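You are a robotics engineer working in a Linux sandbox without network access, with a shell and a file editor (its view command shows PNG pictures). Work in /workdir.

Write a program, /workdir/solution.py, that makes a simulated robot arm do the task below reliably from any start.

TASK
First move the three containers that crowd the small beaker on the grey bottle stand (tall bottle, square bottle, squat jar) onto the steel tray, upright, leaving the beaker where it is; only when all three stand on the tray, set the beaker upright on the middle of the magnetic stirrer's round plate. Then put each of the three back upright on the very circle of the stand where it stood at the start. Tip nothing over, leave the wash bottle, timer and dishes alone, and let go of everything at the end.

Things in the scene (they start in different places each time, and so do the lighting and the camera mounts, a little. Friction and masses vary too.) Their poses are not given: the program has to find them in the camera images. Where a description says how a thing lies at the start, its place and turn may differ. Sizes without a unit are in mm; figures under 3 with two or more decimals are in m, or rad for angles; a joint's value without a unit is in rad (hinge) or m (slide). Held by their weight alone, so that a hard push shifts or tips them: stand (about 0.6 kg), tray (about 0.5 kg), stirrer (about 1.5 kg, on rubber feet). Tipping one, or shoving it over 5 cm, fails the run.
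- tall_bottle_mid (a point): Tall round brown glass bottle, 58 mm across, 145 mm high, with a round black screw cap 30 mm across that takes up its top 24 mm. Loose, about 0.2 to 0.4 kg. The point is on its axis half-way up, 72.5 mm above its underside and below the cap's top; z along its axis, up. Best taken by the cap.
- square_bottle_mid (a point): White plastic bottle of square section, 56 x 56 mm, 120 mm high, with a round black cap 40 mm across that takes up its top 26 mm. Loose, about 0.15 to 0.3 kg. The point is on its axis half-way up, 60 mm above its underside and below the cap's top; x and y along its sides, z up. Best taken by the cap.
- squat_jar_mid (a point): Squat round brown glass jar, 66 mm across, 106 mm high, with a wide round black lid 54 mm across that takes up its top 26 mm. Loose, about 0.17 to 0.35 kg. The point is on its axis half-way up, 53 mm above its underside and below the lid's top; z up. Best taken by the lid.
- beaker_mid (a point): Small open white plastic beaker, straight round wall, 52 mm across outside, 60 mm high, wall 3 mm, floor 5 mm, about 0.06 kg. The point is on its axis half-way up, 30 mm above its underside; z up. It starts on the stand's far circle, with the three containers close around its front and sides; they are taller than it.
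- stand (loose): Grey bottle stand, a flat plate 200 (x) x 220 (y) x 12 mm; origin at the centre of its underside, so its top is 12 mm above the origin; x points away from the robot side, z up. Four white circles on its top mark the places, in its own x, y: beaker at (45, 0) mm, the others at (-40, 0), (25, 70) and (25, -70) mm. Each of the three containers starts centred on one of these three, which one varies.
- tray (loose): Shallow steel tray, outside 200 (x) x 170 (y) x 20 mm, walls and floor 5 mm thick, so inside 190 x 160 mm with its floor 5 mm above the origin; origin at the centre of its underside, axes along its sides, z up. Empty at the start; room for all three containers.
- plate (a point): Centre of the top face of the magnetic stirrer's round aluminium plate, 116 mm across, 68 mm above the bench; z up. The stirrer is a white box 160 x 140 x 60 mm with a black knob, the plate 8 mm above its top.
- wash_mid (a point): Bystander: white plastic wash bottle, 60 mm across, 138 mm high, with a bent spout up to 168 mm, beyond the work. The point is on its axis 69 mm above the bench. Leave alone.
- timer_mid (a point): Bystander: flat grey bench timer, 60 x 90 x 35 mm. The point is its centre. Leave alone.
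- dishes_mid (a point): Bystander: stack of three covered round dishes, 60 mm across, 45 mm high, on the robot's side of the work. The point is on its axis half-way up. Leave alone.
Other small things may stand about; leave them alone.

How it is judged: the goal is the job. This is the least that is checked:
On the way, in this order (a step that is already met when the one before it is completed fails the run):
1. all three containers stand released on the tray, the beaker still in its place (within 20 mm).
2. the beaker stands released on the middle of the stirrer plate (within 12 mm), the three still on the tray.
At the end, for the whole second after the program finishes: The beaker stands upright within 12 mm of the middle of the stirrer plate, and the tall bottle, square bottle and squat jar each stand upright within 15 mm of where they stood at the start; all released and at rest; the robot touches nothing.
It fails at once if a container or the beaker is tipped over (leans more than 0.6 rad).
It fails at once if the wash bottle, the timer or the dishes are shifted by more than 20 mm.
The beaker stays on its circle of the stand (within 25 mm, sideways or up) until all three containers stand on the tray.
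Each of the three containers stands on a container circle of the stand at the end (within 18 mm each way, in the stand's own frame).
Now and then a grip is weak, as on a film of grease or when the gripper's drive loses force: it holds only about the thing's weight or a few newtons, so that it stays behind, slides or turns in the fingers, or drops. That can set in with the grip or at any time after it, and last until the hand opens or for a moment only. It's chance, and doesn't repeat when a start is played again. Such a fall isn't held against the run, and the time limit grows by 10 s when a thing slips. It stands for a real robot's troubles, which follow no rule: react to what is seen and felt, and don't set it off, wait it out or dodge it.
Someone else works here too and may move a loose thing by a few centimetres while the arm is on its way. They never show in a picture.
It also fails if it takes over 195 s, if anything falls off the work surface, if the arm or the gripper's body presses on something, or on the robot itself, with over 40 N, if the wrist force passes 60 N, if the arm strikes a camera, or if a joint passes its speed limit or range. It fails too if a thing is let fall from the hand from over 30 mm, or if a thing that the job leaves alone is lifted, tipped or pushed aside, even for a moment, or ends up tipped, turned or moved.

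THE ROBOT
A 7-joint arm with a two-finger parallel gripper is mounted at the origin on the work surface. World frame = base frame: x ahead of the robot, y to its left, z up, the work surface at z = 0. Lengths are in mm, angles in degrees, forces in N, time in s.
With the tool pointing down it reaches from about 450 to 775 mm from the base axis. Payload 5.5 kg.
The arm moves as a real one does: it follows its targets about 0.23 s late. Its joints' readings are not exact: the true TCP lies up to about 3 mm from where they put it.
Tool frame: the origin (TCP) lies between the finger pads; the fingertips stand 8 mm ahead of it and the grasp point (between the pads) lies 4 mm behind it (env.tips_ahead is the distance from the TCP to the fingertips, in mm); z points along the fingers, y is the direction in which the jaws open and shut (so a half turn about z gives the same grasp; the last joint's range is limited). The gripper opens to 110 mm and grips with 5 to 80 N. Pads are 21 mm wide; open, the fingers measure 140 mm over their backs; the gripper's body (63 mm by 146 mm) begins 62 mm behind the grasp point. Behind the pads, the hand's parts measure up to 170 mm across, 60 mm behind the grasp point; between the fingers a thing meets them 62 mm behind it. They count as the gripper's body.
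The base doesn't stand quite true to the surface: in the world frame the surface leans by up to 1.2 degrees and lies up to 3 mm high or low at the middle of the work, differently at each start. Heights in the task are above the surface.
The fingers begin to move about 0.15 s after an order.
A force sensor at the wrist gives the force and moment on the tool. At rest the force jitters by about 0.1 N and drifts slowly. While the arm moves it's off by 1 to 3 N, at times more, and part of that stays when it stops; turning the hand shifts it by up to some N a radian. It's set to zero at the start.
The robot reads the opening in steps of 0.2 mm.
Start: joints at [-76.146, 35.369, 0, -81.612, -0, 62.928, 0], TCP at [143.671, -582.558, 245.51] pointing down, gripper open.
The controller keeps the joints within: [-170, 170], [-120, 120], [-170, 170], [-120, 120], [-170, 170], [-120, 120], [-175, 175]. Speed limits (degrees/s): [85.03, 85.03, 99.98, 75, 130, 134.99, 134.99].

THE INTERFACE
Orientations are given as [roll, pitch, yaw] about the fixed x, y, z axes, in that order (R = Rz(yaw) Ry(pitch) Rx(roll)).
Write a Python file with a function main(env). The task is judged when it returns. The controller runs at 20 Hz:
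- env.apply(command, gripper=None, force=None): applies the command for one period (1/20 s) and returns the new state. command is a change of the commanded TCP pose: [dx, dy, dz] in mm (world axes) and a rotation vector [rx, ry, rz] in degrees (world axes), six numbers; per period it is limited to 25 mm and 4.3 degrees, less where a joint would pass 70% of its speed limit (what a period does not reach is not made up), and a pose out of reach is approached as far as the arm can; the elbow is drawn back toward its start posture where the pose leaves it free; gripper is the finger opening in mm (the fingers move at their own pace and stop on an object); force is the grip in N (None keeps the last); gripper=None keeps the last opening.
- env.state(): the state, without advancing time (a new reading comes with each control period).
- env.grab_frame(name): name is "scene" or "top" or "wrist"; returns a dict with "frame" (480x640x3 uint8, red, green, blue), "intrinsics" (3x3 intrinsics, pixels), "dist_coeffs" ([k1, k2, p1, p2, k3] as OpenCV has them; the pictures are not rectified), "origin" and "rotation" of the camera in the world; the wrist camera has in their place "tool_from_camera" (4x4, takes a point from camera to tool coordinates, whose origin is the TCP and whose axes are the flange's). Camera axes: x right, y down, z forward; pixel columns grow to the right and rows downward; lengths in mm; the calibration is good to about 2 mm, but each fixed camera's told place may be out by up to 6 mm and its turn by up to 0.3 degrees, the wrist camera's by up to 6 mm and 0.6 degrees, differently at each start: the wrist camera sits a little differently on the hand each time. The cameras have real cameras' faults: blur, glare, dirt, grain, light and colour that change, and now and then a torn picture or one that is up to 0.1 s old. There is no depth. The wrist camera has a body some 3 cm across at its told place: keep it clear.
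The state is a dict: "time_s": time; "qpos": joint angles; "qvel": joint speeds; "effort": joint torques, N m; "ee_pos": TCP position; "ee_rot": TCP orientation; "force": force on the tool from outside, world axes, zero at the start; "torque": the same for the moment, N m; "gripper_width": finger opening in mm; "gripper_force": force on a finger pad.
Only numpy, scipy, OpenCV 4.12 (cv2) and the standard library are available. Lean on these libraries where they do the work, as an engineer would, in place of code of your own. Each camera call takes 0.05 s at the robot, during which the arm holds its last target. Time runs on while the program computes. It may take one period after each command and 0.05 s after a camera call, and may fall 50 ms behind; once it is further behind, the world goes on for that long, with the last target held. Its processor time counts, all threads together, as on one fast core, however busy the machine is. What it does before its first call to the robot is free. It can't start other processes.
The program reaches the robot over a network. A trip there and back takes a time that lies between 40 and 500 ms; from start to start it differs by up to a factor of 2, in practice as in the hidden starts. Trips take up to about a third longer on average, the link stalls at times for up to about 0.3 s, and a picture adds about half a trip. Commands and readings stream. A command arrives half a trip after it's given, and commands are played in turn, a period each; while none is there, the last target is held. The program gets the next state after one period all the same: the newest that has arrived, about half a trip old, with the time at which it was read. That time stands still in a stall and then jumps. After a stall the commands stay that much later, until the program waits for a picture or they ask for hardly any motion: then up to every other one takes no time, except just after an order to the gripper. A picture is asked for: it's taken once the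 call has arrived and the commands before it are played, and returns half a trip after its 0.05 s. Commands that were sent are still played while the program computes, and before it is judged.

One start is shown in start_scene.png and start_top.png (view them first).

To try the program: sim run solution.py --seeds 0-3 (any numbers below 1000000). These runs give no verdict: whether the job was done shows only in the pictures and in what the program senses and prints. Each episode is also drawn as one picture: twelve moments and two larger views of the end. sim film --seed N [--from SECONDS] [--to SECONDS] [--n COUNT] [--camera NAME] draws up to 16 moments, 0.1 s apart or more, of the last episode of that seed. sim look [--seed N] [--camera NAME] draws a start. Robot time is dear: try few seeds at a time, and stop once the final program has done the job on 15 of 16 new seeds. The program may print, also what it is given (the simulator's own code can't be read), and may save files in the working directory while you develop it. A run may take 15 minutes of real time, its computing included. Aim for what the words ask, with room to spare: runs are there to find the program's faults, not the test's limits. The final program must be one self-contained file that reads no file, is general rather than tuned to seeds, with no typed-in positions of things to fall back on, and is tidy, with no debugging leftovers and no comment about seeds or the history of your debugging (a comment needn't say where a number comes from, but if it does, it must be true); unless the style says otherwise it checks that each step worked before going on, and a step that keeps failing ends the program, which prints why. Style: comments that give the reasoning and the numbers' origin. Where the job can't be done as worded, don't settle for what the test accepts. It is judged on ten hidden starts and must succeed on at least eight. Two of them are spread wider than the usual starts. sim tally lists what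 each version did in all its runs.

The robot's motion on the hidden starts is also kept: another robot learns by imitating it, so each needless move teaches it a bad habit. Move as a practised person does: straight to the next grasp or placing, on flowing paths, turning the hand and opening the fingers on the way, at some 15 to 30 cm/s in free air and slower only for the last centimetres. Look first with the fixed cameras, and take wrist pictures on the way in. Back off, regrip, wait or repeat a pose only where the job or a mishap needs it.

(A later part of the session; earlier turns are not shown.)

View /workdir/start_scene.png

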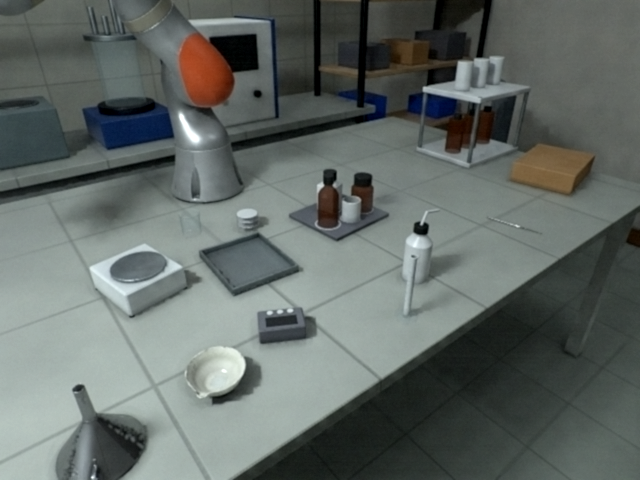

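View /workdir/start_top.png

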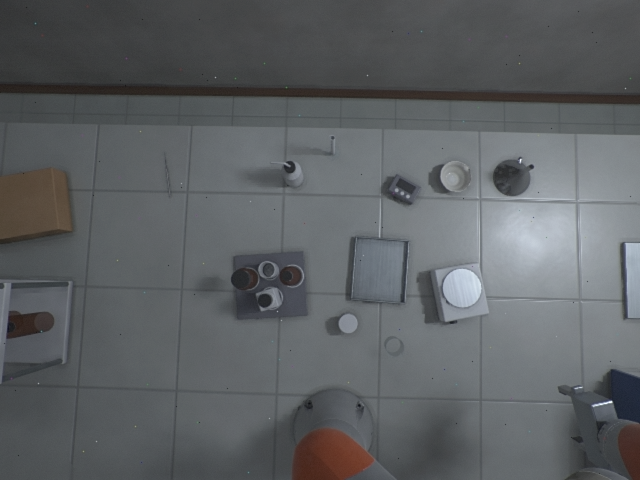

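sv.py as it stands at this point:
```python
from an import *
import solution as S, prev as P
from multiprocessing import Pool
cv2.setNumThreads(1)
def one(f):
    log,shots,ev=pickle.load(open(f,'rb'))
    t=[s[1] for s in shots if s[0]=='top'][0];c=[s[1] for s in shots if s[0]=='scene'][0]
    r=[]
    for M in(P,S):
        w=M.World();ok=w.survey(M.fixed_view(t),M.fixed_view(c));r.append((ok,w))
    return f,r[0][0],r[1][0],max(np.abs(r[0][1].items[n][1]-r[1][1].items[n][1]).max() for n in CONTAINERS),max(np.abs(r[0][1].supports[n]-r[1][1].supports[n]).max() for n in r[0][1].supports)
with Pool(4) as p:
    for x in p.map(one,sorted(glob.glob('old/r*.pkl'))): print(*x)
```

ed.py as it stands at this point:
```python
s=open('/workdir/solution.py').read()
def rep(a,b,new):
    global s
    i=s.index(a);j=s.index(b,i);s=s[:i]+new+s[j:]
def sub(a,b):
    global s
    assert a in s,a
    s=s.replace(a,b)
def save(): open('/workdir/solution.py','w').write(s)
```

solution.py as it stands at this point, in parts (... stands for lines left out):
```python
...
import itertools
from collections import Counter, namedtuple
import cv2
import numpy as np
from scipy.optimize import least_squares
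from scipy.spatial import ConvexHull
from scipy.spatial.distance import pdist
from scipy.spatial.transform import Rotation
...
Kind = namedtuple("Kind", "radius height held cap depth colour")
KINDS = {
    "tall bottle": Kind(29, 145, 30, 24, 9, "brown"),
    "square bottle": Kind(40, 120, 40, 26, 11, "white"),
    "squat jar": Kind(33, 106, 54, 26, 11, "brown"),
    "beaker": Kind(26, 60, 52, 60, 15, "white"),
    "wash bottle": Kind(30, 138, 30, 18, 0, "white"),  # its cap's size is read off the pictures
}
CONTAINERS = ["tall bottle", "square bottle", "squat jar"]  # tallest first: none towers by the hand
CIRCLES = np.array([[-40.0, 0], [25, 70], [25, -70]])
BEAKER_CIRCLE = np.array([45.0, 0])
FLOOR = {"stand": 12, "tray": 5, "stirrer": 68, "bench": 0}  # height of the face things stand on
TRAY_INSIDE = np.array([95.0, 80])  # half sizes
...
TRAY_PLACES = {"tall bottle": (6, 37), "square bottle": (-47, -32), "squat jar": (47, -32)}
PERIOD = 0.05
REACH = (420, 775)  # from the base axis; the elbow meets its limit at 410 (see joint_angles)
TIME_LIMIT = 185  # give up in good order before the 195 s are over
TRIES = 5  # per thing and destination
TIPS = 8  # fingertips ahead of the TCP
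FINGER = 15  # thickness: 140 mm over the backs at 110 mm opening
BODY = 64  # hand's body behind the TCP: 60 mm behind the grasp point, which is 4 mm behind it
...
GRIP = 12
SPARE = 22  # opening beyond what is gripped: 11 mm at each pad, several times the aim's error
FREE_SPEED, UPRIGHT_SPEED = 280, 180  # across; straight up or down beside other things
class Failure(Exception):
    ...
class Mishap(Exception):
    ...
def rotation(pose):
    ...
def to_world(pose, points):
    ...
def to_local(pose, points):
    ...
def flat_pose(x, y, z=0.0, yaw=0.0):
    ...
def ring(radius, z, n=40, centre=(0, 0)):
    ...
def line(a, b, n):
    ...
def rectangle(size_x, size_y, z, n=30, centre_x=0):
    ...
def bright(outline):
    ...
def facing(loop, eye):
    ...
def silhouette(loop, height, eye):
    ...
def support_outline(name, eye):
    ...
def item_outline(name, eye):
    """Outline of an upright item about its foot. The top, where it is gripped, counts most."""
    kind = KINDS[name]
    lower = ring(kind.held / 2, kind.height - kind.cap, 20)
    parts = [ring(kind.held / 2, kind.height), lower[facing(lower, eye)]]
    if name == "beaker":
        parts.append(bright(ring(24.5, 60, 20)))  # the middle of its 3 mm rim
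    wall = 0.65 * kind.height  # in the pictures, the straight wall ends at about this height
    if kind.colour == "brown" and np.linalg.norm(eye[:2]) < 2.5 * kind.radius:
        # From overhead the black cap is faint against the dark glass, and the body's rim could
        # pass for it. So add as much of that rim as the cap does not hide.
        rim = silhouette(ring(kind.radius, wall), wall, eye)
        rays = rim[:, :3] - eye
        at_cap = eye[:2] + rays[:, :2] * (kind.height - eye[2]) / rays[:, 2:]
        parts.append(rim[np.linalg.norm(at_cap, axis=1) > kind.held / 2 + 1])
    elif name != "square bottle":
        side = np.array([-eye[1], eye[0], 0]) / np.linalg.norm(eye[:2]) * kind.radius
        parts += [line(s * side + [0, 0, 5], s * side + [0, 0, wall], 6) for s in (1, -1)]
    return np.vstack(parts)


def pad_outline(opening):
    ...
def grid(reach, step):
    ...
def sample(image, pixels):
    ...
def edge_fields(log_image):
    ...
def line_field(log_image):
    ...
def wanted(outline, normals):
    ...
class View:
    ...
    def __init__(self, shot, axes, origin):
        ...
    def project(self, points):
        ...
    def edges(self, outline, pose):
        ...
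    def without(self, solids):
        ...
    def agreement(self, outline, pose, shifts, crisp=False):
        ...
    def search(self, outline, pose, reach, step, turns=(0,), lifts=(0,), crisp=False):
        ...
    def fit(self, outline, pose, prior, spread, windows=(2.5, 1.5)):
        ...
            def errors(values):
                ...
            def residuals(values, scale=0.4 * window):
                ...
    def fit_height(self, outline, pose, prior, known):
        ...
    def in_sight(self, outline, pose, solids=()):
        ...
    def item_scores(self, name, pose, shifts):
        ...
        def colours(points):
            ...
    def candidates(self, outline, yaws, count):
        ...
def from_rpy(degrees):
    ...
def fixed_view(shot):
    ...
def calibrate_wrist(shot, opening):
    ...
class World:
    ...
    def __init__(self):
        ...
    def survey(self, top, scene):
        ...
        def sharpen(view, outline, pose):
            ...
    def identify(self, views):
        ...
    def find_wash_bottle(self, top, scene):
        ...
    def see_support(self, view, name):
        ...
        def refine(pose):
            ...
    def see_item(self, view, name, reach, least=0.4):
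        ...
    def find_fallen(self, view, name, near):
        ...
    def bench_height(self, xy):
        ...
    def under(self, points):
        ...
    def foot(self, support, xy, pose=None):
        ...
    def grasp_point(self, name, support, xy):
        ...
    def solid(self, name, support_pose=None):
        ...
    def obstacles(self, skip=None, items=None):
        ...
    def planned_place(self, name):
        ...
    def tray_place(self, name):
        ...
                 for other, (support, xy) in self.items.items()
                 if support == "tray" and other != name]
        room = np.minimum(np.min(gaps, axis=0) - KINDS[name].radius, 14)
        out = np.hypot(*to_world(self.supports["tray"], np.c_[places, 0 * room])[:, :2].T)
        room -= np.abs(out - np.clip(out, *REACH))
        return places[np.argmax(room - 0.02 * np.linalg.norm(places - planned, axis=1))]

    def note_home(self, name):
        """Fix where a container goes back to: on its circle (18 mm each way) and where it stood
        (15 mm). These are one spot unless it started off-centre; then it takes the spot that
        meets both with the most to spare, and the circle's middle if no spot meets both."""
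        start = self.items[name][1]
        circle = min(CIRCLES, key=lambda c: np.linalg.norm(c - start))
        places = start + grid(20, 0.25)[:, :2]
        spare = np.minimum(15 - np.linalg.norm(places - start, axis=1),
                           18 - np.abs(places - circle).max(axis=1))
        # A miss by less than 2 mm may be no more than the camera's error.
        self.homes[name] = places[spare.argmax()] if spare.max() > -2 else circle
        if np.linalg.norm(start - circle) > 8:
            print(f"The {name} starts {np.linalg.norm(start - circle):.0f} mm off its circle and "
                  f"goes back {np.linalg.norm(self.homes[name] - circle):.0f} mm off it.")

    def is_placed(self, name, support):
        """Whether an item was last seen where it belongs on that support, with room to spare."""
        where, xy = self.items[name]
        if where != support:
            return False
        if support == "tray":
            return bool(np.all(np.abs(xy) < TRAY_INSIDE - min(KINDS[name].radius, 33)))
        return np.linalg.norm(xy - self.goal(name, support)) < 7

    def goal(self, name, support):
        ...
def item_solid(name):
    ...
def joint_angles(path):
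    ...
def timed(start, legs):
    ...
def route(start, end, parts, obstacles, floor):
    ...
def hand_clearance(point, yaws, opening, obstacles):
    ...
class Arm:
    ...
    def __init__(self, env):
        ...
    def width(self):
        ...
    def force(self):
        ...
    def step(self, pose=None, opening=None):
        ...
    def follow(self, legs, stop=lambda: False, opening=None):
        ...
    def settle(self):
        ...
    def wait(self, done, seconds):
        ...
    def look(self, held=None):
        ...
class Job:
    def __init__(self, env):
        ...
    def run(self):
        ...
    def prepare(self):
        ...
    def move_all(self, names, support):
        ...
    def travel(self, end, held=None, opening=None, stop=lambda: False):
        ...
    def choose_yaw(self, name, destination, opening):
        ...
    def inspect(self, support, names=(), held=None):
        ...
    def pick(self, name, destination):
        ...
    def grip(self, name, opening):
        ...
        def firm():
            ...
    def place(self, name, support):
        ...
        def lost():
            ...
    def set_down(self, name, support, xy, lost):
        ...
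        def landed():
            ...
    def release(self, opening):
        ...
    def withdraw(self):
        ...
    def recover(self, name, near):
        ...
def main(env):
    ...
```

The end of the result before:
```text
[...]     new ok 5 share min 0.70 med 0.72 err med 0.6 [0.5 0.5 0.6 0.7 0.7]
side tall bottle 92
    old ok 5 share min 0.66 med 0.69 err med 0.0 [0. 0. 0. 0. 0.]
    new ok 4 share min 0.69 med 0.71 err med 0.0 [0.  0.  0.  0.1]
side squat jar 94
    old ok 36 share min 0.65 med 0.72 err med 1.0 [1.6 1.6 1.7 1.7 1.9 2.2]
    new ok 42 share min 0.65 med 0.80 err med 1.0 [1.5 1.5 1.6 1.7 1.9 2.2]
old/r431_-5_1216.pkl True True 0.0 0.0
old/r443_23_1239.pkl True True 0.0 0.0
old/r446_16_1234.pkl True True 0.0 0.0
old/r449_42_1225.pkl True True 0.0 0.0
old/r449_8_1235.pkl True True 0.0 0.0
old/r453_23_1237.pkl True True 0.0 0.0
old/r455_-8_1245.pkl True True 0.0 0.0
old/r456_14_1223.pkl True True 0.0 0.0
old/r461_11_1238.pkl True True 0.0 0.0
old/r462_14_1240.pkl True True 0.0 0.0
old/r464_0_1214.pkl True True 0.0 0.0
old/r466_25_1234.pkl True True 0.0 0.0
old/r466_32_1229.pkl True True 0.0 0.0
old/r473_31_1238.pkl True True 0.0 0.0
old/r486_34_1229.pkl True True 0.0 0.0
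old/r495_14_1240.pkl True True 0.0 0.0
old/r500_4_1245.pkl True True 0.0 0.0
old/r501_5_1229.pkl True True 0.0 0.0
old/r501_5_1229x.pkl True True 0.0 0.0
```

```bash
cd /workdir && sed -i 's/np.linalg.norm(eye\[:2\]) < 2.5 \* kind.radius:/np.linalg.norm(eye[:2]) < 0.2 * eye[2]:/' solution.py && python3 it2.py && python3 sv.py; ls *.py; grep -l "survey" *.py
```

```text
pick tall bottle 40
    old ok 40 share min 0.60 med 0.68 err med 0.0 [0.7 0.7 0.9 1.  1.4 1.5]
    new ok 40 share min 0.60 med 0.68 err med 0.0 [0.7 0.7 0.9 1.  1.4 1.5]
pick squat jar 31
    old ok 31 share min 0.54 med 0.66 err med 0.0 [0.  0.  0.3 0.6 0.7 1. ]
    new ok 31 share min 0.54 med 0.66 err med 0.0 [0.  0.  0.3 0.6 0.7 1. ]
all tall bottle 5
    old ok 5 share min 0.62 med 0.68 err med 1.2 [0.8 1.1 1.2 1.2 1.3]
    new ok 5 share min 0.62 med 0.66 err med 1.5 [1.3 1.5 1.5 1.6 1.7]
all squat jar 5
    old ok 5 share min 0.48 med 0.50 err med 7.5 [ 7.3  7.5  7.5 10.3 10.3]
    new ok 5 share min 0.70 med 0.72 err med 0.6 [0.5 0.5 0.6 0.7 0.7]
side tall bottle 92
    old ok 5 share min 0.66 med 0.69 err med 0.0 [0. 0. 0. 0. 0.]
    new ok 5 share min 0.66 med 0.69 err med 0.0 [0. 0. 0. 0. 0.]
side squat jar 94
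    old ok 36 share min 0.65 med 0.72 err med 1.0 [1.6 1.6 1.7 1.7 1.9 2.2]
    new ok 41 share min 0.65 med 0.72 err med 1.0 [1.6 1.6 1.7 1.7 1.9 2.2]
old/r431_-5_1216.pkl True True 2.5 0.0
old/r443_23_1239.pkl True True 0.0 0.0
old/r446_16_1234.pkl True True 0.0 0.0
old/r449_42_1225.pkl True True 0.0 0.0
old/r449_8_1235.pkl True True 2.5 0.0
old/r453_23_1237.pkl True True 0.0 0.0
old/r455_-8_1245.pkl True True 2.5 0.0
old/r456_14_1223.pkl True True 0.0 0.0
old/r461_11_1238.pkl True True 0.0 0.0
old/r462_14_1240.pkl True True 2.5 0.0
old/r464_0_1214.pkl True True 0.0 0.0
old/r466_25_1234.pkl True True 0.0 0.0
old/r466_32_1229.pkl True True 0.0 0.0
old/r473_31_1238.pkl True True 0.0 0.0
old/r486_34_1229.pkl True True 0.0 0.0
old/r495_14_1240.pkl True True 2.5 0.0
old/r500_4_1245.pkl True True 0.0 0.0
old/r501_5_1229.pkl True True 2.5 0.0
old/r501_5_1229x.pkl True True 2.5 0.0
an.py
common.py
dev.py
devi.py
ed.py
ex.py
inj.py
it.py
it2.py
mont.py
pl.py
prev.py
probe.py
rec.py
rp.py
rp2.py
sl.py
solution.py
su.py
sv.py
t1.py
t10.py
t11.py
t12.py
t13.py
t14.py
t15.py
t2.py
t3.py
t4.py
t5.py
t6.py
t7.py
t8.py
t9.py
vis.py
dev.py
devi.py
prev.py
solution.py
sv.py
t5.py
t7.py
t9.py
```

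```bash
cd /workdir && awk 'length>100{print FNR": "length}' solution.py; sim run solution.py --seeds 104-107 | tee -a final.log
```

```text
seed 104: ran (68.78 s, 2.6 s of it while the program computed)
  peaks (forces smoothed over 0.04 s; joint_speed as a share of its limit): {'wrist_N': 26.43, 'joint_speed': 0.6}
  printed:
    Done.
seed 105: ran (64.19 s, 2.51 s of it while the program computed)
  peaks (forces smoothed over 0.04 s; joint_speed as a share of its limit): {'wrist_N': 26.25, 'joint_speed': 0.41}; upsets: ['tray was moved 29 mm at 7.6 s']
  printed:
    The square bottle starts 13 mm off its circle and goes back 9 mm off it.
    Done.
seed 106: ran (73.93 s, 2.66 s of it while the program computed)
  peaks (forces smoothed over 0.04 s; joint_speed as a share of its limit): {'wrist_N': 25.03, 'joint_speed': 0.59}
  printed:
    Done.
seed 107: ran (72.18 s, 2.66 s of it while the program computed)
  peaks (forces smoothed over 0.04 s; joint_speed as a share of its limit): {'wrist_N': 25.71, 'joint_speed': 0.51}
  printed:
    The tall bottle starts 38 mm off its circle and goes back 25 mm off it.
    The square bottle starts 29 mm off its circle and goes back 17 mm off it.
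    The squat jar starts 36 mm off its circle and goes back 21 mm off it.
    Done.
seed 104 drawn, picture: /workdir/pics/film_50_104.png
seed 105 drawn, picture: /workdir/pics/film_50_105.png
seed 106 drawn, picture: /workdir/pics/film_50_106.png
seed 107 drawn, picture: /workdir/pics/film_50_107.png
4 run
```

View /workdir/pics/film_50_107.png

```bash
cd /workdir && sim look --seed 107 --camera top; sim look --seed 107 --camera scene; sim tally | tail -3; python3 -c "
import cv2,numpy as np,glob
f=sorted(glob.glob('pics/look_*.png'),key=lambda s:int(s.split('_')[1][:-4]))[-2:]
cv2.imwrite('a.png',np.hstack([cv2.resize(cv2.imread(x),None,fx=1.6,fy=1.6,interpolation=cv2.INTER_CUBIC) for x in f]))"
```

View /workdir/a.png

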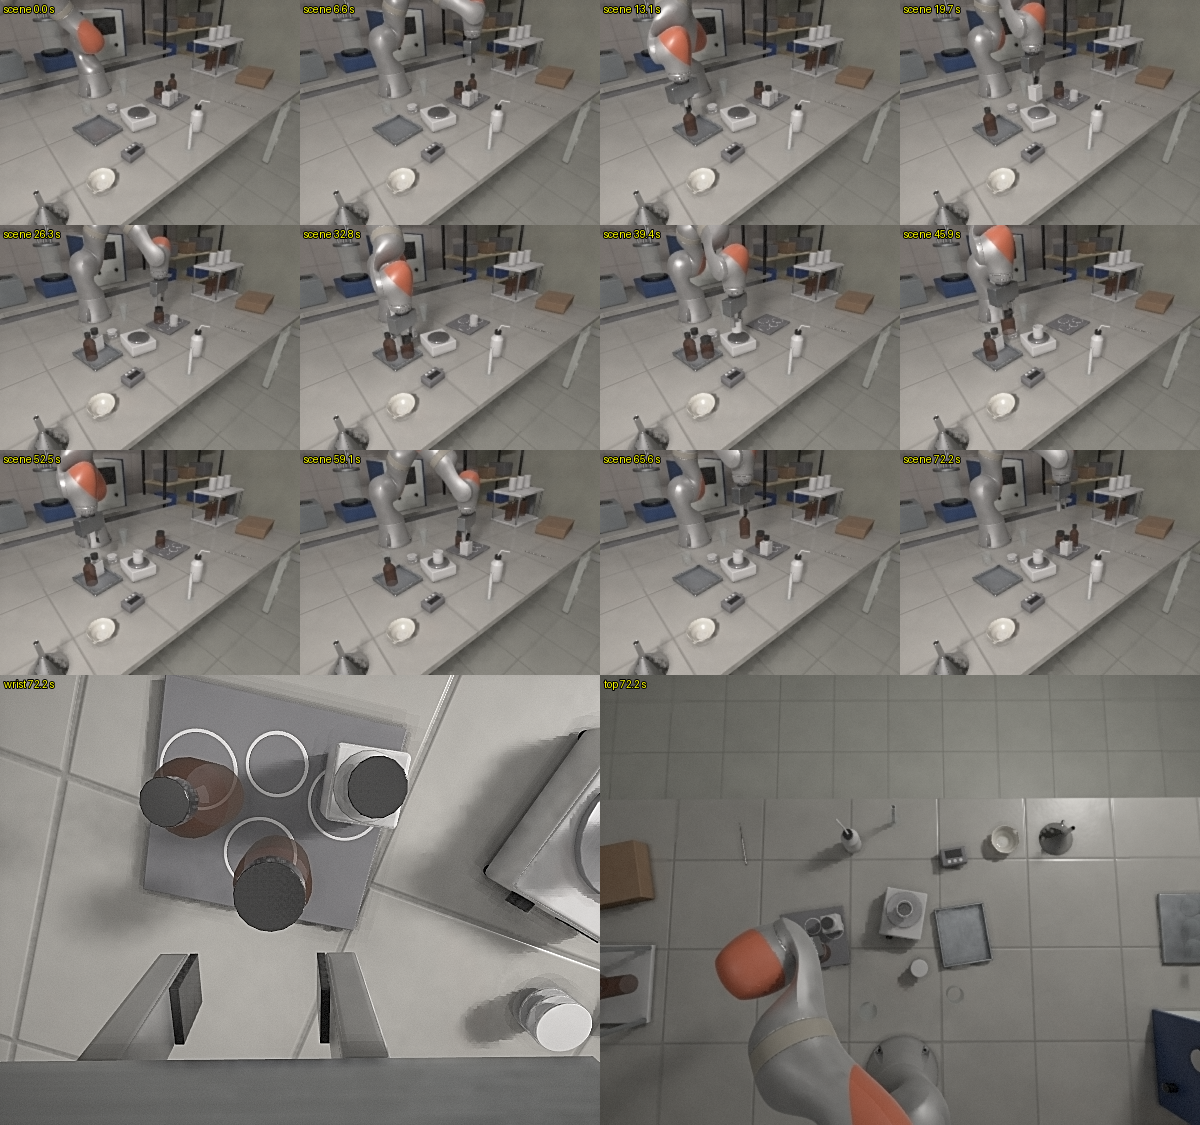

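```text
picture: /workdir/pics/look_3.png
picture: /workdir/pics/look_4.png
version 9, solution.py: 4 runs, on seeds 100-103; peak wrist force 29 N, highest fall 0 mm, largest shift of a thing to be left alone 7 mm
version 10, dev.py: 1 runs, on seeds 102; peak wrist force 28 N, highest fall 0 mm, largest shift of a thing to be left alone 1 mm
version 11, solution.py as it stands: 4 runs, on seeds 104-107; peak wrist force 26 N, highest fall 0 mm, largest shift of a thing to be left alone 16 mm
```

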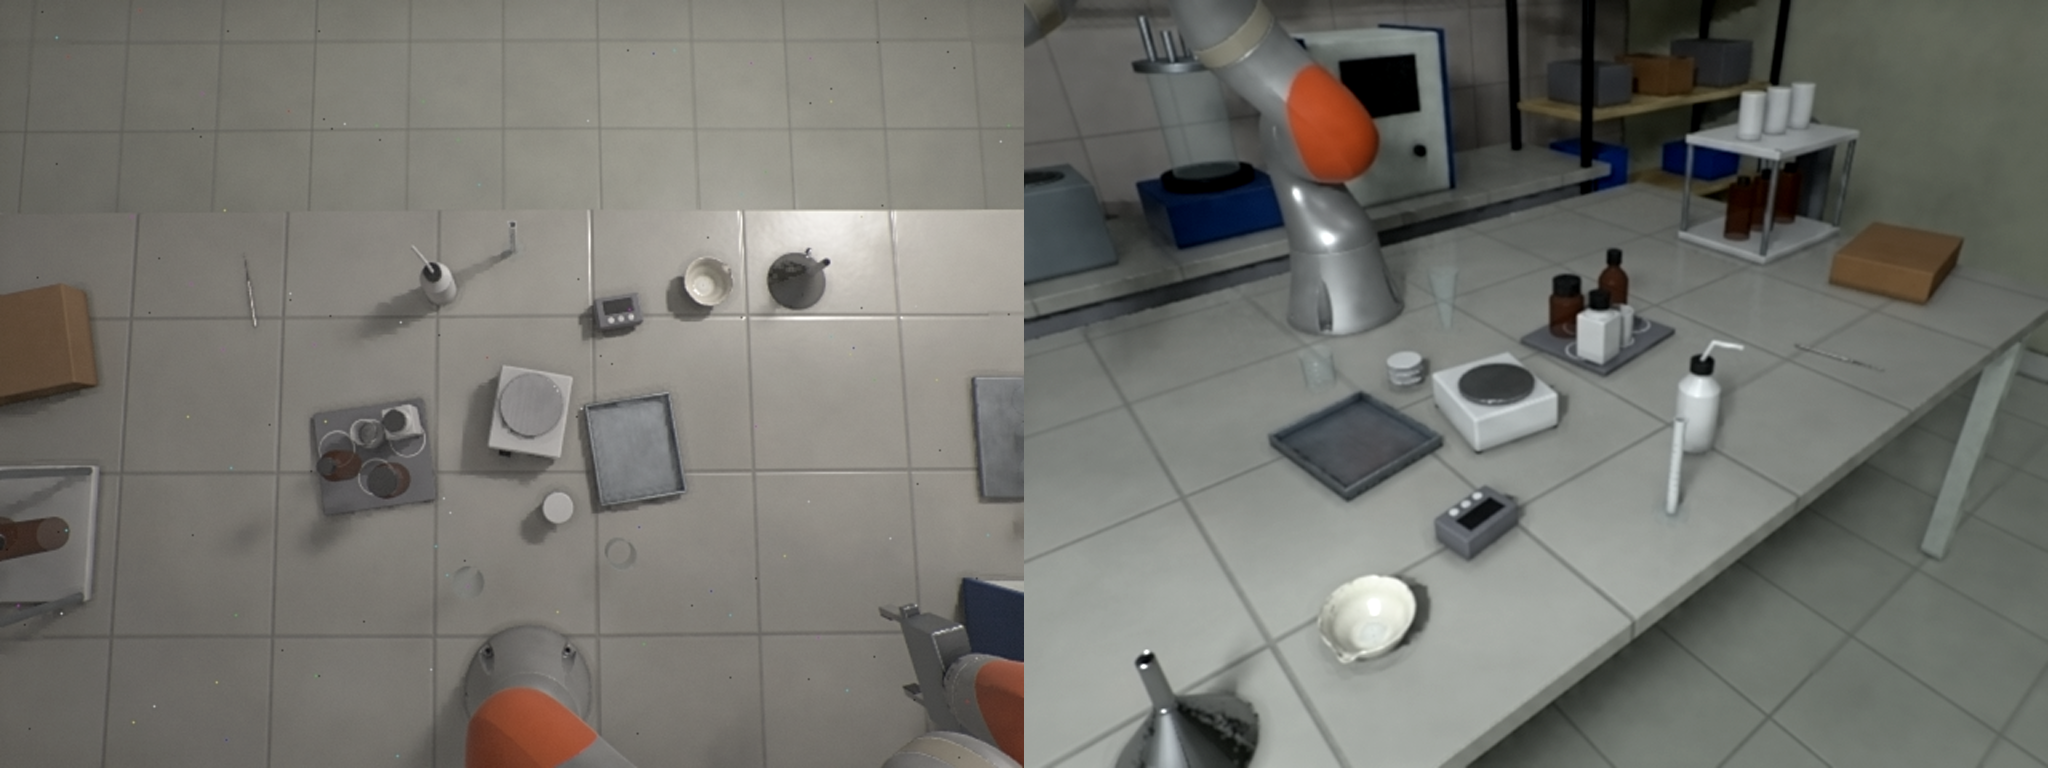

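```bash
cd /workdir && python3 - <<'E'
from ed import *
import ed
rep('''        # A miss by less than 2 mm may be''','''    def is_placed''','''        self.homes[name] = places[spare.argmax()] if spare.max() > 0 else circle
        off = np.linalg.norm(start - circle)
        if spare.max() <= 0:
            print(f"The {name} starts {off:.0f} mm off its circle, so it cannot end both on it and "
                  "where it stood. It goes on the circle's middle.")
        elif off > 8:
            print(f"The {name} starts {off:.0f} mm off its circle and goes back "
                  f"{np.linalg.norm(self.homes[name] - circle):.0f} mm off it, which meets both "
                  f"limits with {spare.max():.1f} mm to spare.")

''')
ed.save()
E
awk 'length>100{print FNR": "length}' solution.py; grep -n "def note_home" -A24 solution.py; python3 - <<'E'
from solution import *
w=World()
for o in([0,0],[20,20],[10,34.5],[0,30]):
    w.items['squat jar']=('stand',CIRCLES[0]+o); w.note_home('squat jar'); print(w.homes)
E
sim run solution.py --seeds 108-111 | tee -a final.log; sim tally | tail -1
```

```text
644:    def note_home(self, name):
645-        """Fix where a container goes back to: on its circle (18 mm each way) and where it stood
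646-        (15 mm). These are one spot unless it started off-centre; then it takes the spot that
647-        meets both with the most to spare, and the circle's middle if no spot meets both."""
648-        start = self.items[name][1]
649-        circle = min(CIRCLES, key=lambda c: np.linalg.norm(c - start))
650-        places = start + grid(20, 0.25)[:, :2]
651-        spare = np.minimum(15 - np.linalg.norm(places - start, axis=1),
652-                           18 - np.abs(places - circle).max(axis=1))
653-        self.homes[name] = places[spare.argmax()] if spare.max() > 0 else circle
654-        off = np.linalg.norm(start - circle)
655-        if spare.max() <= 0:
656-            print(f"The {name} starts {off:.0f} mm off its circle, so it cannot end both on it and "
657-                  "where it stood. It goes on the circle's middle.")
658-        elif off > 8:
659-            print(f"The {name} starts {off:.0f} mm off its circle and goes back "
660-                  f"{np.linalg.norm(self.homes[name] - circle):.0f} mm off it, which meets both "
661-                  f"limits with {spare.max():.1f} mm to spare.")
662-
663-    def is_placed(self, name, support):
664-        """Whether an item was last seen where it belongs on that support, with room to spare."""
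665-        where, xy = self.items[name]
666-        if where != support:
667-            return False
668-        if support == "tray":
{'squat jar': array([-40.,   0.])}
The squat jar starts 28 mm off its circle and goes back 18 mm off it, which meets both limits with 5.0 mm to spare.
{'squat jar': array([-27.,  13.])}
The squat jar starts 36 mm off its circle, so it cannot end both on it and where it stood. It goes on the circle's middle.
{'squat jar': array([-40.,   0.])}
The squat jar starts 30 mm off its circle and goes back 16 mm off it, which meets both limits with 1.5 mm to spare.
{'squat jar': array([-40. ,  16.5])}
seed 108: ran (79.72 s, 2.64 s of it while the program computed)
  peaks (forces smoothed over 0.04 s; joint_speed as a share of its limit): {'wrist_N': 28.67, 'joint_speed': 0.53}; upsets: ['tray was moved 27 mm at 3.7 s']
  printed:
    Done.
seed 109: ran (70.29 s, 2.56 s of it while the program computed)
  peaks (forces smoothed over 0.04 s; joint_speed as a share of its limit): {'wrist_N': 30.45, 'joint_speed': 0.57}
  printed:
    The tall bottle starts 39 mm off its circle, so it cannot end both on it and where it stood. It goes on the circle's middle.
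    Done.
seed 110: ran (73.19 s, 2.66 s of it while the program computed)
  peaks (forces smoothed over 0.04 s; joint_speed as a share of its limit): {'wrist_N': 27.71, 'joint_speed': 0.59}
  printed:
    Done.
seed 111: ran (67.54 s, 2.63 s of it while the program computed)
  peaks (forces smoothed over 0.04 s; joint_speed as a share of its limit): {'wrist_N': 27.83, 'joint_speed': 0.59}
  printed:
    Done.
seed 108 drawn, picture: /workdir/pics/film_54_108.png
seed 109 drawn, picture: /workdir/pics/film_54_109.png
seed 110 drawn, picture: /workdir/pics/film_54_110.png
seed 111 drawn, picture: /workdir/pics/film_54_111.png
4 run
version 12, solution.py as it stands: 4 runs, on seeds 108-111; peak wrist force 30 N, highest fall 0 mm, largest shift of a thing to be left alone 38 mm
```

```bash
cd /workdir && sim run solution.py --seeds 112-115 | tee -a final.log; sim tally | tail -1
```

```text
seed 112: ran (64.73 s, 2.72 s of it while the program computed)
  peaks (forces smoothed over 0.04 s; joint_speed as a share of its limit): {'wrist_N': 28.74, 'joint_speed': 0.42}
  printed:
    The square bottle starts 25 mm off its circle and goes back 16 mm off it, which meets both limits with 6.5 mm to spare.
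    Done.
seed 113: ran (70.68 s, 2.75 s of it while the program computed)
  peaks (forces smoothed over 0.04 s; joint_speed as a share of its limit): {'wrist_N': 27.59, 'joint_speed': 0.47}
  printed:
    The square bottle starts 28 mm off its circle and goes back 17 mm off it, which meets both limits with 2.8 mm to spare.
    Done.
seed 114: ran (70.23 s, 2.67 s of it while the program computed)
  peaks (forces smoothed over 0.04 s; joint_speed as a share of its limit): {'wrist_N': 26.88, 'joint_speed': 0.55}
  printed:
    Done.
seed 115: ran (77.04 s, 2.61 s of it while the program computed)
  peaks (forces smoothed over 0.04 s; joint_speed as a share of its limit): {'wrist_N': 26.39, 'joint_speed': 0.52}
  printed:
    Done.
seed 112 drawn, picture: /workdir/pics/film_58_112.png
seed 113 drawn, picture: /workdir/pics/film_58_113.png
seed 114 drawn, picture: /workdir/pics/film_58_114.png
seed 115 drawn, picture: /workdir/pics/film_58_115.png
4 run
version 12, solution.py as it stands: 8 runs, on seeds 108-115; peak wrist force 30 N, highest fall 0 mm, largest shift of a thing to be left alone 38 mm
```

```bash
cd /workdir && sim run solution.py --seeds 116-119 | tee -a final.log; sim tally | tail -1
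```

```text
seed 116: ran (81.68 s, 2.56 s of it while the program computed)
  peaks (forces smoothed over 0.04 s; joint_speed as a share of its limit): {'wrist_N': 28.79, 'joint_speed': 0.59}
  printed:
    Done.
seed 117: ran (68.42 s, 2.55 s of it while the program computed)
  peaks (forces smoothed over 0.04 s; joint_speed as a share of its limit): {'wrist_N': 28.84, 'joint_speed': 0.37}; upsets: ['tray was moved 29 mm at 3.6 s']
  printed:
    The square bottle starts 17 mm off its circle and goes back 11 mm off it, which meets both limits with 8.5 mm to spare.
    Done.
seed 118: ran (65.54 s, 2.39 s of it while the program computed)
  peaks (forces smoothed over 0.04 s; joint_speed as a share of its limit): {'wrist_N': 23.86, 'joint_speed': 0.45}; upsets: ['tray was moved 15 mm at 8.7 s']
  printed:
    Done.
seed 119: ran (68.11 s, 2.73 s of it while the program computed)
  peaks (forces smoothed over 0.04 s; joint_speed as a share of its limit): {'wrist_N': 29.02, 'joint_speed': 0.6}; upsets: ['tray was moved 27 mm at 9.3 s']
  printed:
    11.7 s: the tall bottle did not come down where it should
    The square bottle starts 21 mm off its circle and goes back 14 mm off it, which meets both limits with 7.9 mm to spare.
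    Done.
seed 116 drawn, picture: /workdir/pics/film_62_116.png
seed 117 drawn, picture: /workdir/pics/film_62_117.png
seed 118 drawn, picture: /workdir/pics/film_62_118.png
seed 119 drawn, picture: /workdir/pics/film_62_119.png
4 run
version 12, solution.py as it stands: 12 runs, on seeds 108-119; peak wrist force 30 N, highest fall 0 mm, largest shift of a thing to be left alone 38 mm
```

```bash
cd /workdir && sim film --seed 119 --from 8.5 --to 15 --n 12 --camera wrist; sim run solution.py --seeds 120-123 | tee -a final.log; sim tally | tail -1
```

```text
picture: /workdir/pics/part_0_119.png
seed 120: ran (65.06 s, 2.67 s of it while the program computed)
  peaks (forces smoothed over 0.04 s; joint_speed as a share of its limit): {'wrist_N': 29.01, 'joint_speed': 0.42}
  printed:
    The square bottle starts 22 mm off its circle and goes back 15 mm off it, which meets both limits with 6.3 mm to spare.
    Done.
seed 121: ran (65.12 s, 2.65 s of it while the program computed)
  peaks (forces smoothed over 0.04 s; joint_speed as a share of its limit): {'wrist_N': 25.15, 'joint_speed': 0.44}; upsets: ['tray was moved 15 mm at 8.2 s']
  printed:
    The tall bottle starts 25 mm off its circle and goes back 14 mm off it, which meets both limits with 3.9 mm to spare.
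    The square bottle starts 29 mm off its circle and goes back 19 mm off it, which meets both limits with 4.3 mm to spare.
    Done.
seed 122: ran (70.22 s, 2.67 s of it while the program computed)
  peaks (forces smoothed over 0.04 s; joint_speed as a share of its limit): {'wrist_N': 25.0, 'joint_speed': 0.48}; upsets: ['tray was moved 25 mm at 10.5 s']
  printed:
    Done.
seed 123: ran (64.88 s, 2.71 s of it while the program computed)
  peaks (forces smoothed over 0.04 s; joint_speed as a share of its limit): {'wrist_N': 25.91, 'joint_speed': 0.47}; upsets: ['tray was moved 18 mm at 3.1 s']
  printed:
    The square bottle starts 15 mm off its circle and goes back 11 mm off it, which meets both limits with 10.3 mm to spare.
    Done.
seed 120 drawn, picture: /workdir/pics/film_66_120.png
seed 121 drawn, picture: /workdir/pics/film_66_121.png
seed 122 drawn, picture: /workdir/pics/film_66_122.png
seed 123 drawn, picture: /workdir/pics/film_66_123.png
4 run
version 12, solution.py as it stands: 16 runs, on seeds 108-123; peak wrist force 30 N, highest fall 0 mm, largest shift of a thing to be left alone 38 mm
```

```bash
cd /workdir && python3 - <<'E'
import cv2,numpy as np,glob
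for name,rng in(('a',range(108,116)),('b',range(116,124))):
    t=[]
    for s in rng:
        im=cv2.imread(glob.glob(f'pics/film_*_{s}.png')[-1])
        wrist=cv2.resize(im[675:1125,:600],(480,360)); sc=cv2.resize(im[450:675,900:1200],(480,360),interpolation=cv2.INTER_CUBIC)
        x=np.hstack([wrist,sc]); cv2.putText(x,str(s),(400,345),0,1,(0,255,255),2); t.append(x)
    cv2.imwrite(name+'.png',np.vstack([np.hstack(t[i:i+2]) for i in range(0,8,2)]))
E
```

View /workdir/a.png

View /workdir/b.png

View /workdir/pics/part_0_119.png

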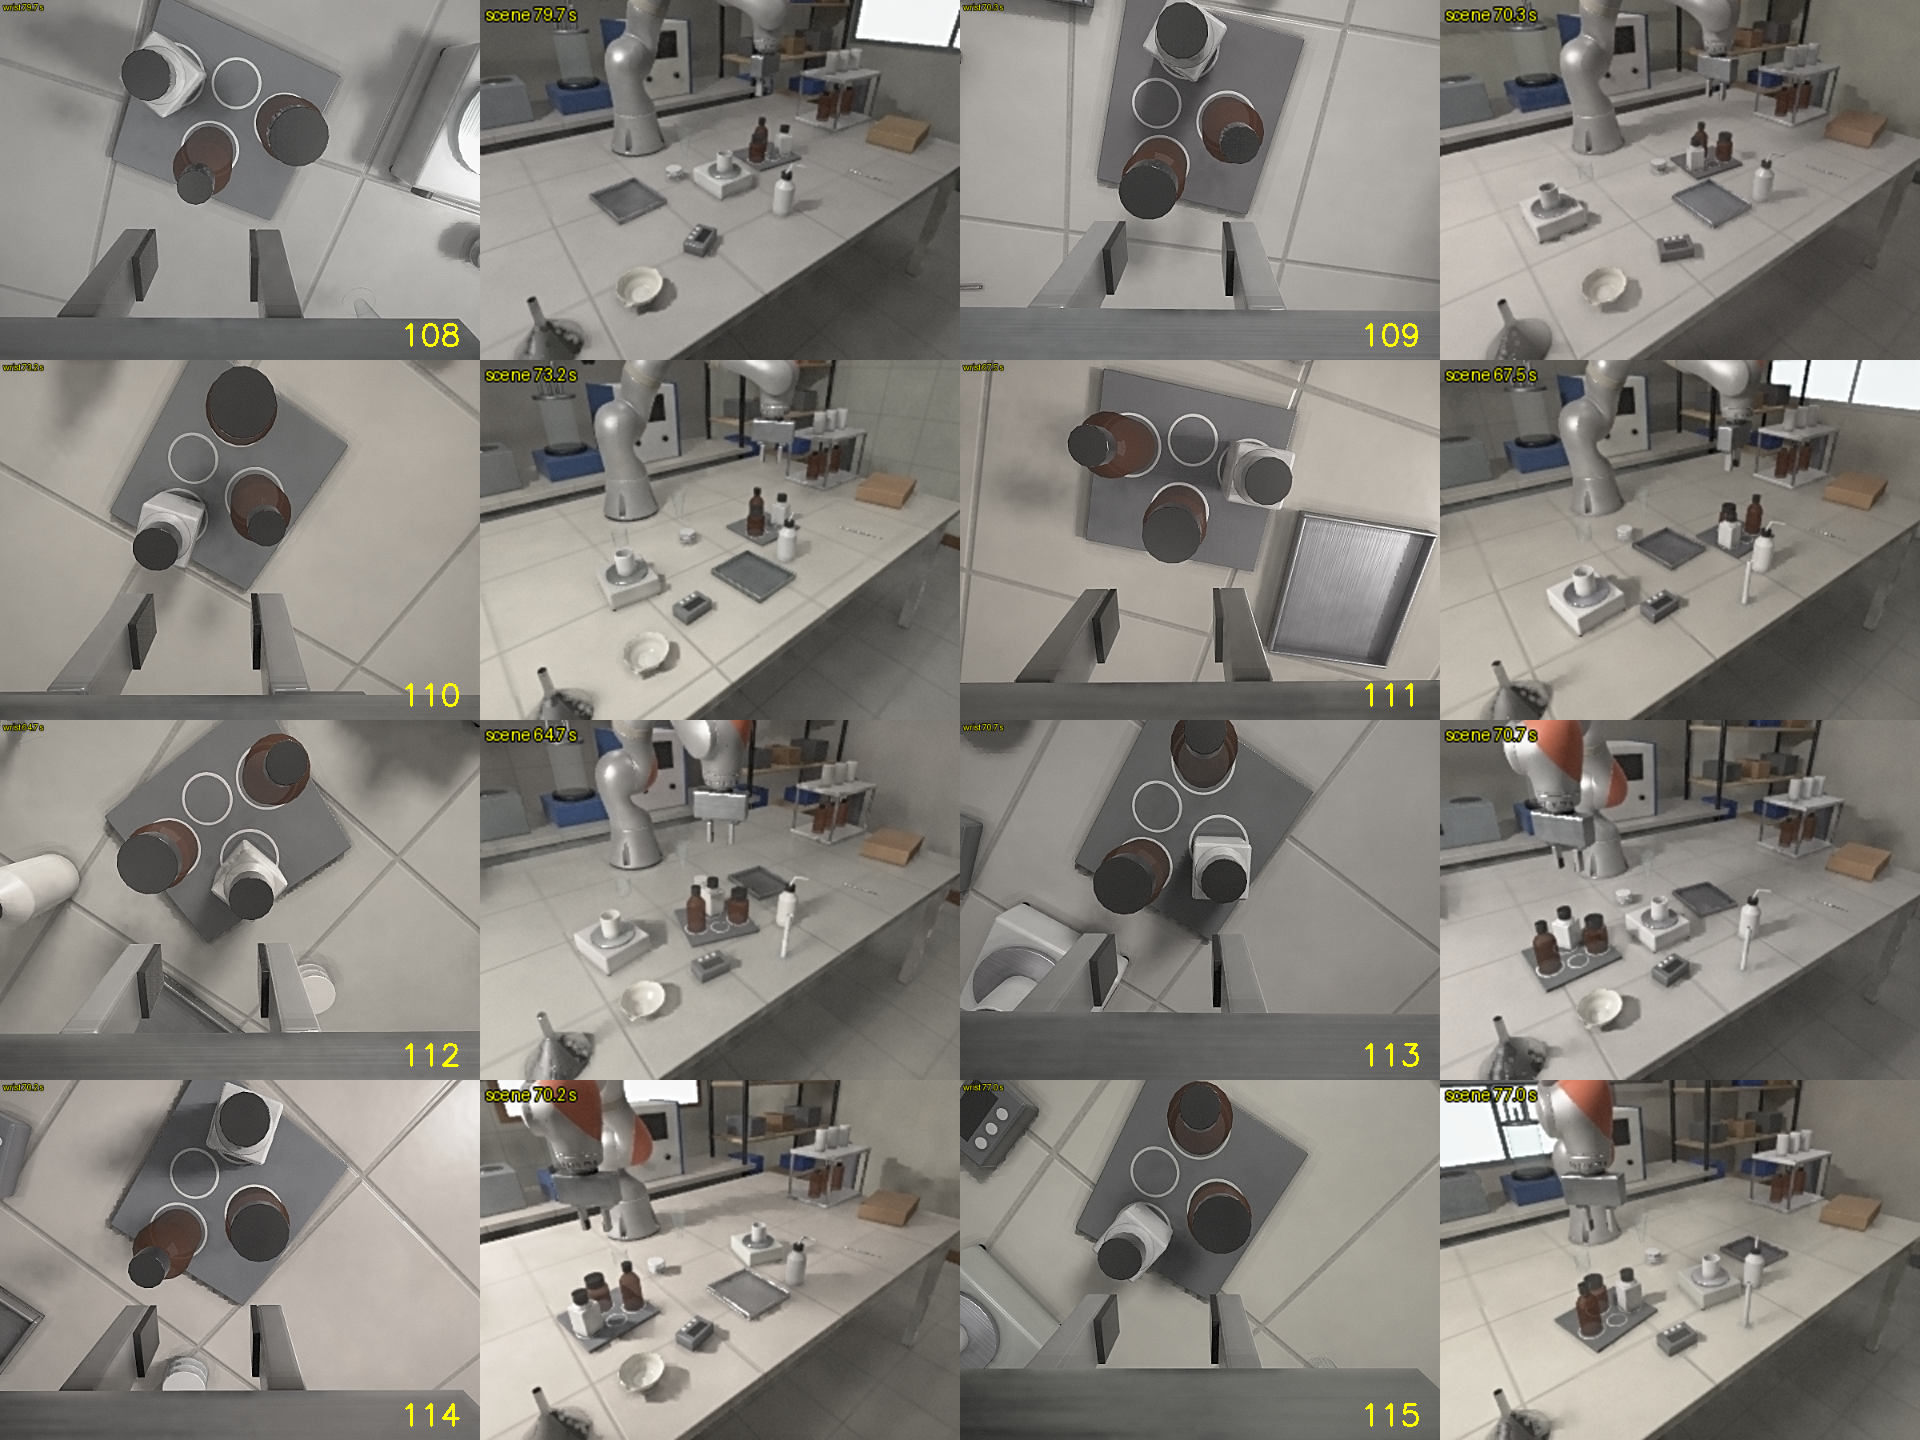

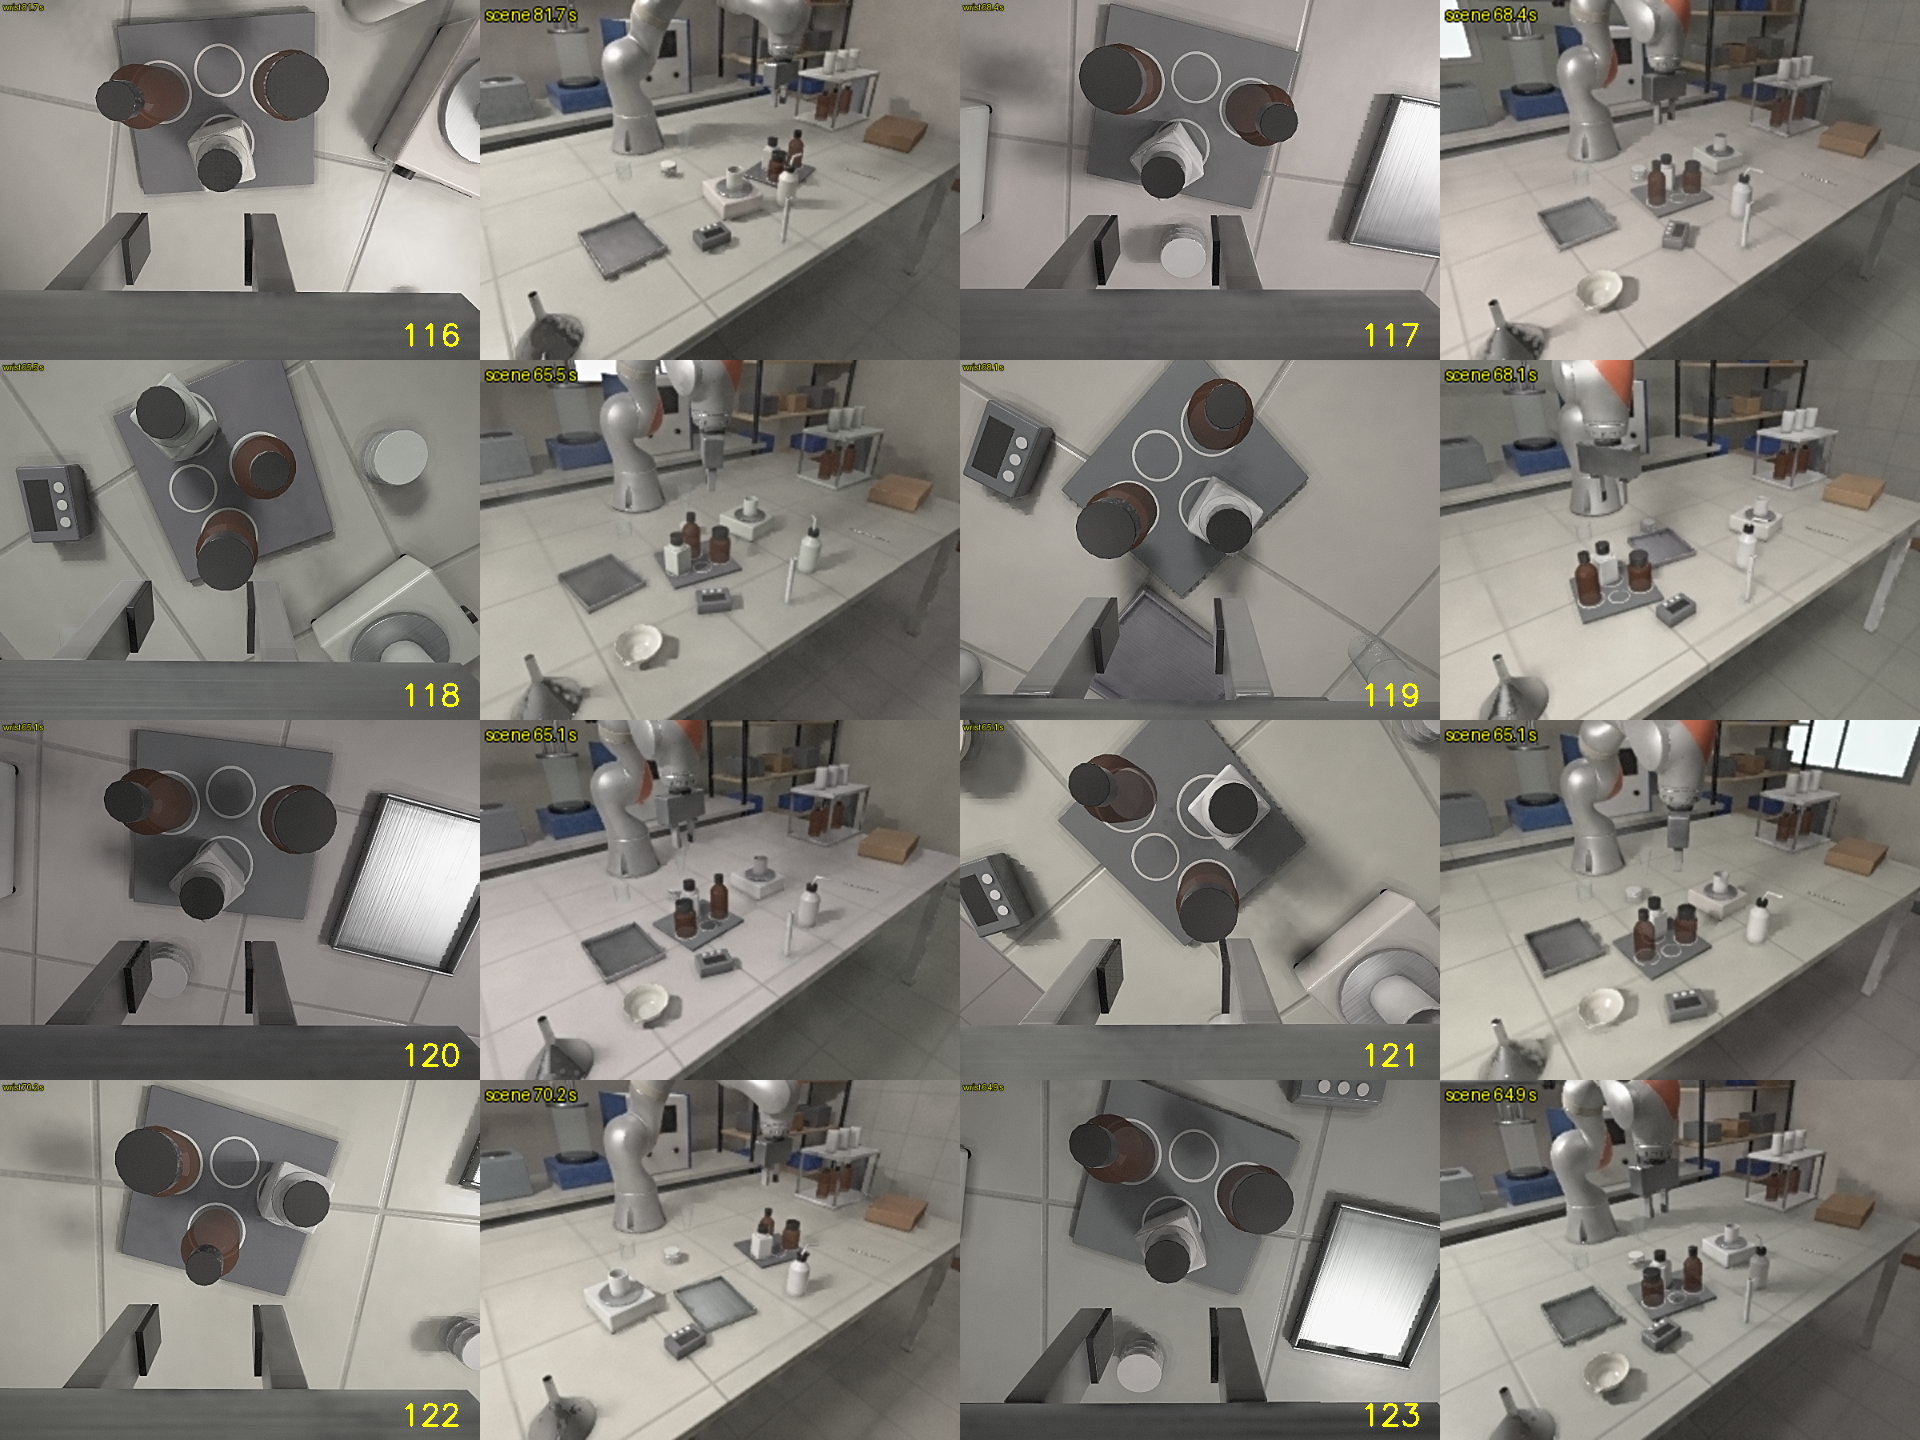

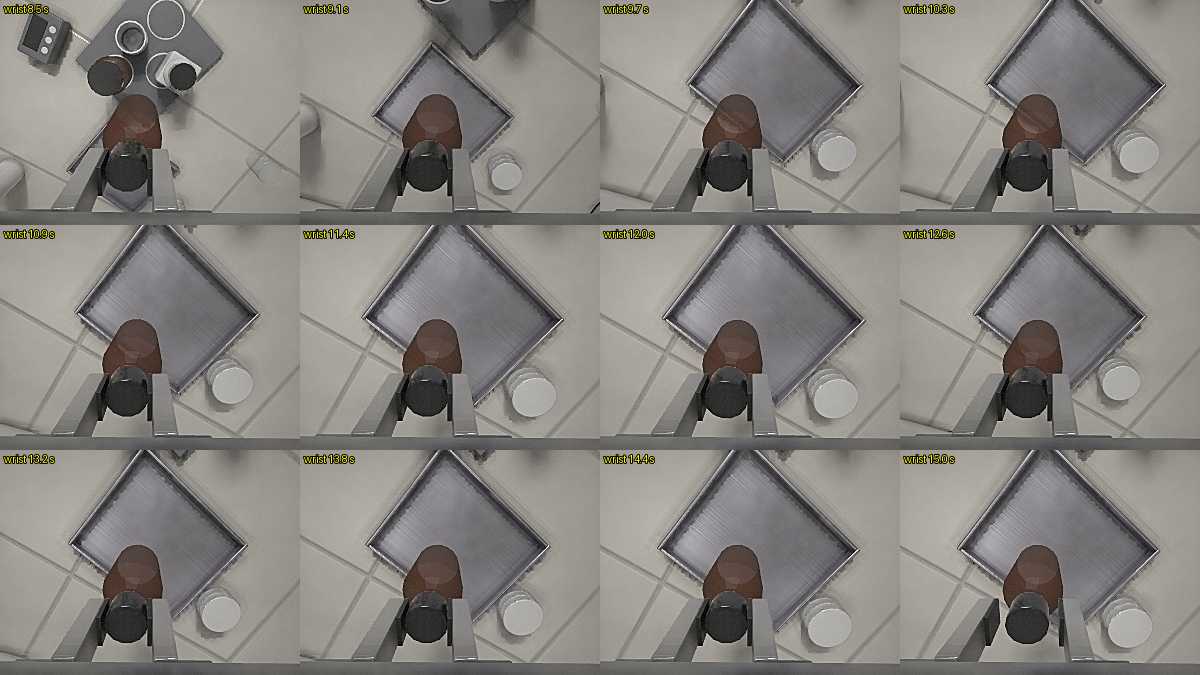

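```bash
cd /workdir && grep -n -i "seed\|debug\|pickle\|open(\|TODO" solution.py; grep -n "^import\|^from" solution.py; wc -l solution.py; sim tally | tail -4
```

```text
866:        while todo := [name for name in names if not self.world.is_placed(name, support)]:
867:            name = todo[0]
13:import itertools
14:from collections import Counter, namedtuple
16:import cv2
17:import numpy as np
18:from scipy.optimize import least_squares
19:from scipy.spatial import ConvexHull
20:from scipy.spatial.distance import pdist
21:from scipy.spatial.transform import Rotation
1074 solution.py
version 9, solution.py: 4 runs, on seeds 100-103; peak wrist force 29 N, highest fall 0 mm, largest shift of a thing to be left alone 7 mm
version 10, dev.py: 1 runs, on seeds 102; peak wrist force 28 N, highest fall 0 mm, largest shift of a thing to be left alone 1 mm
version 11, solution.py: 4 runs, on seeds 104-107; peak wrist force 26 N, highest fall 0 mm, largest shift of a thing to be left alone 16 mm
version 12, solution.py as it stands: 16 runs, on seeds 108-123; peak wrist force 30 N, highest fall 0 mm, largest shift of a thing to be left alone 38 mm
```

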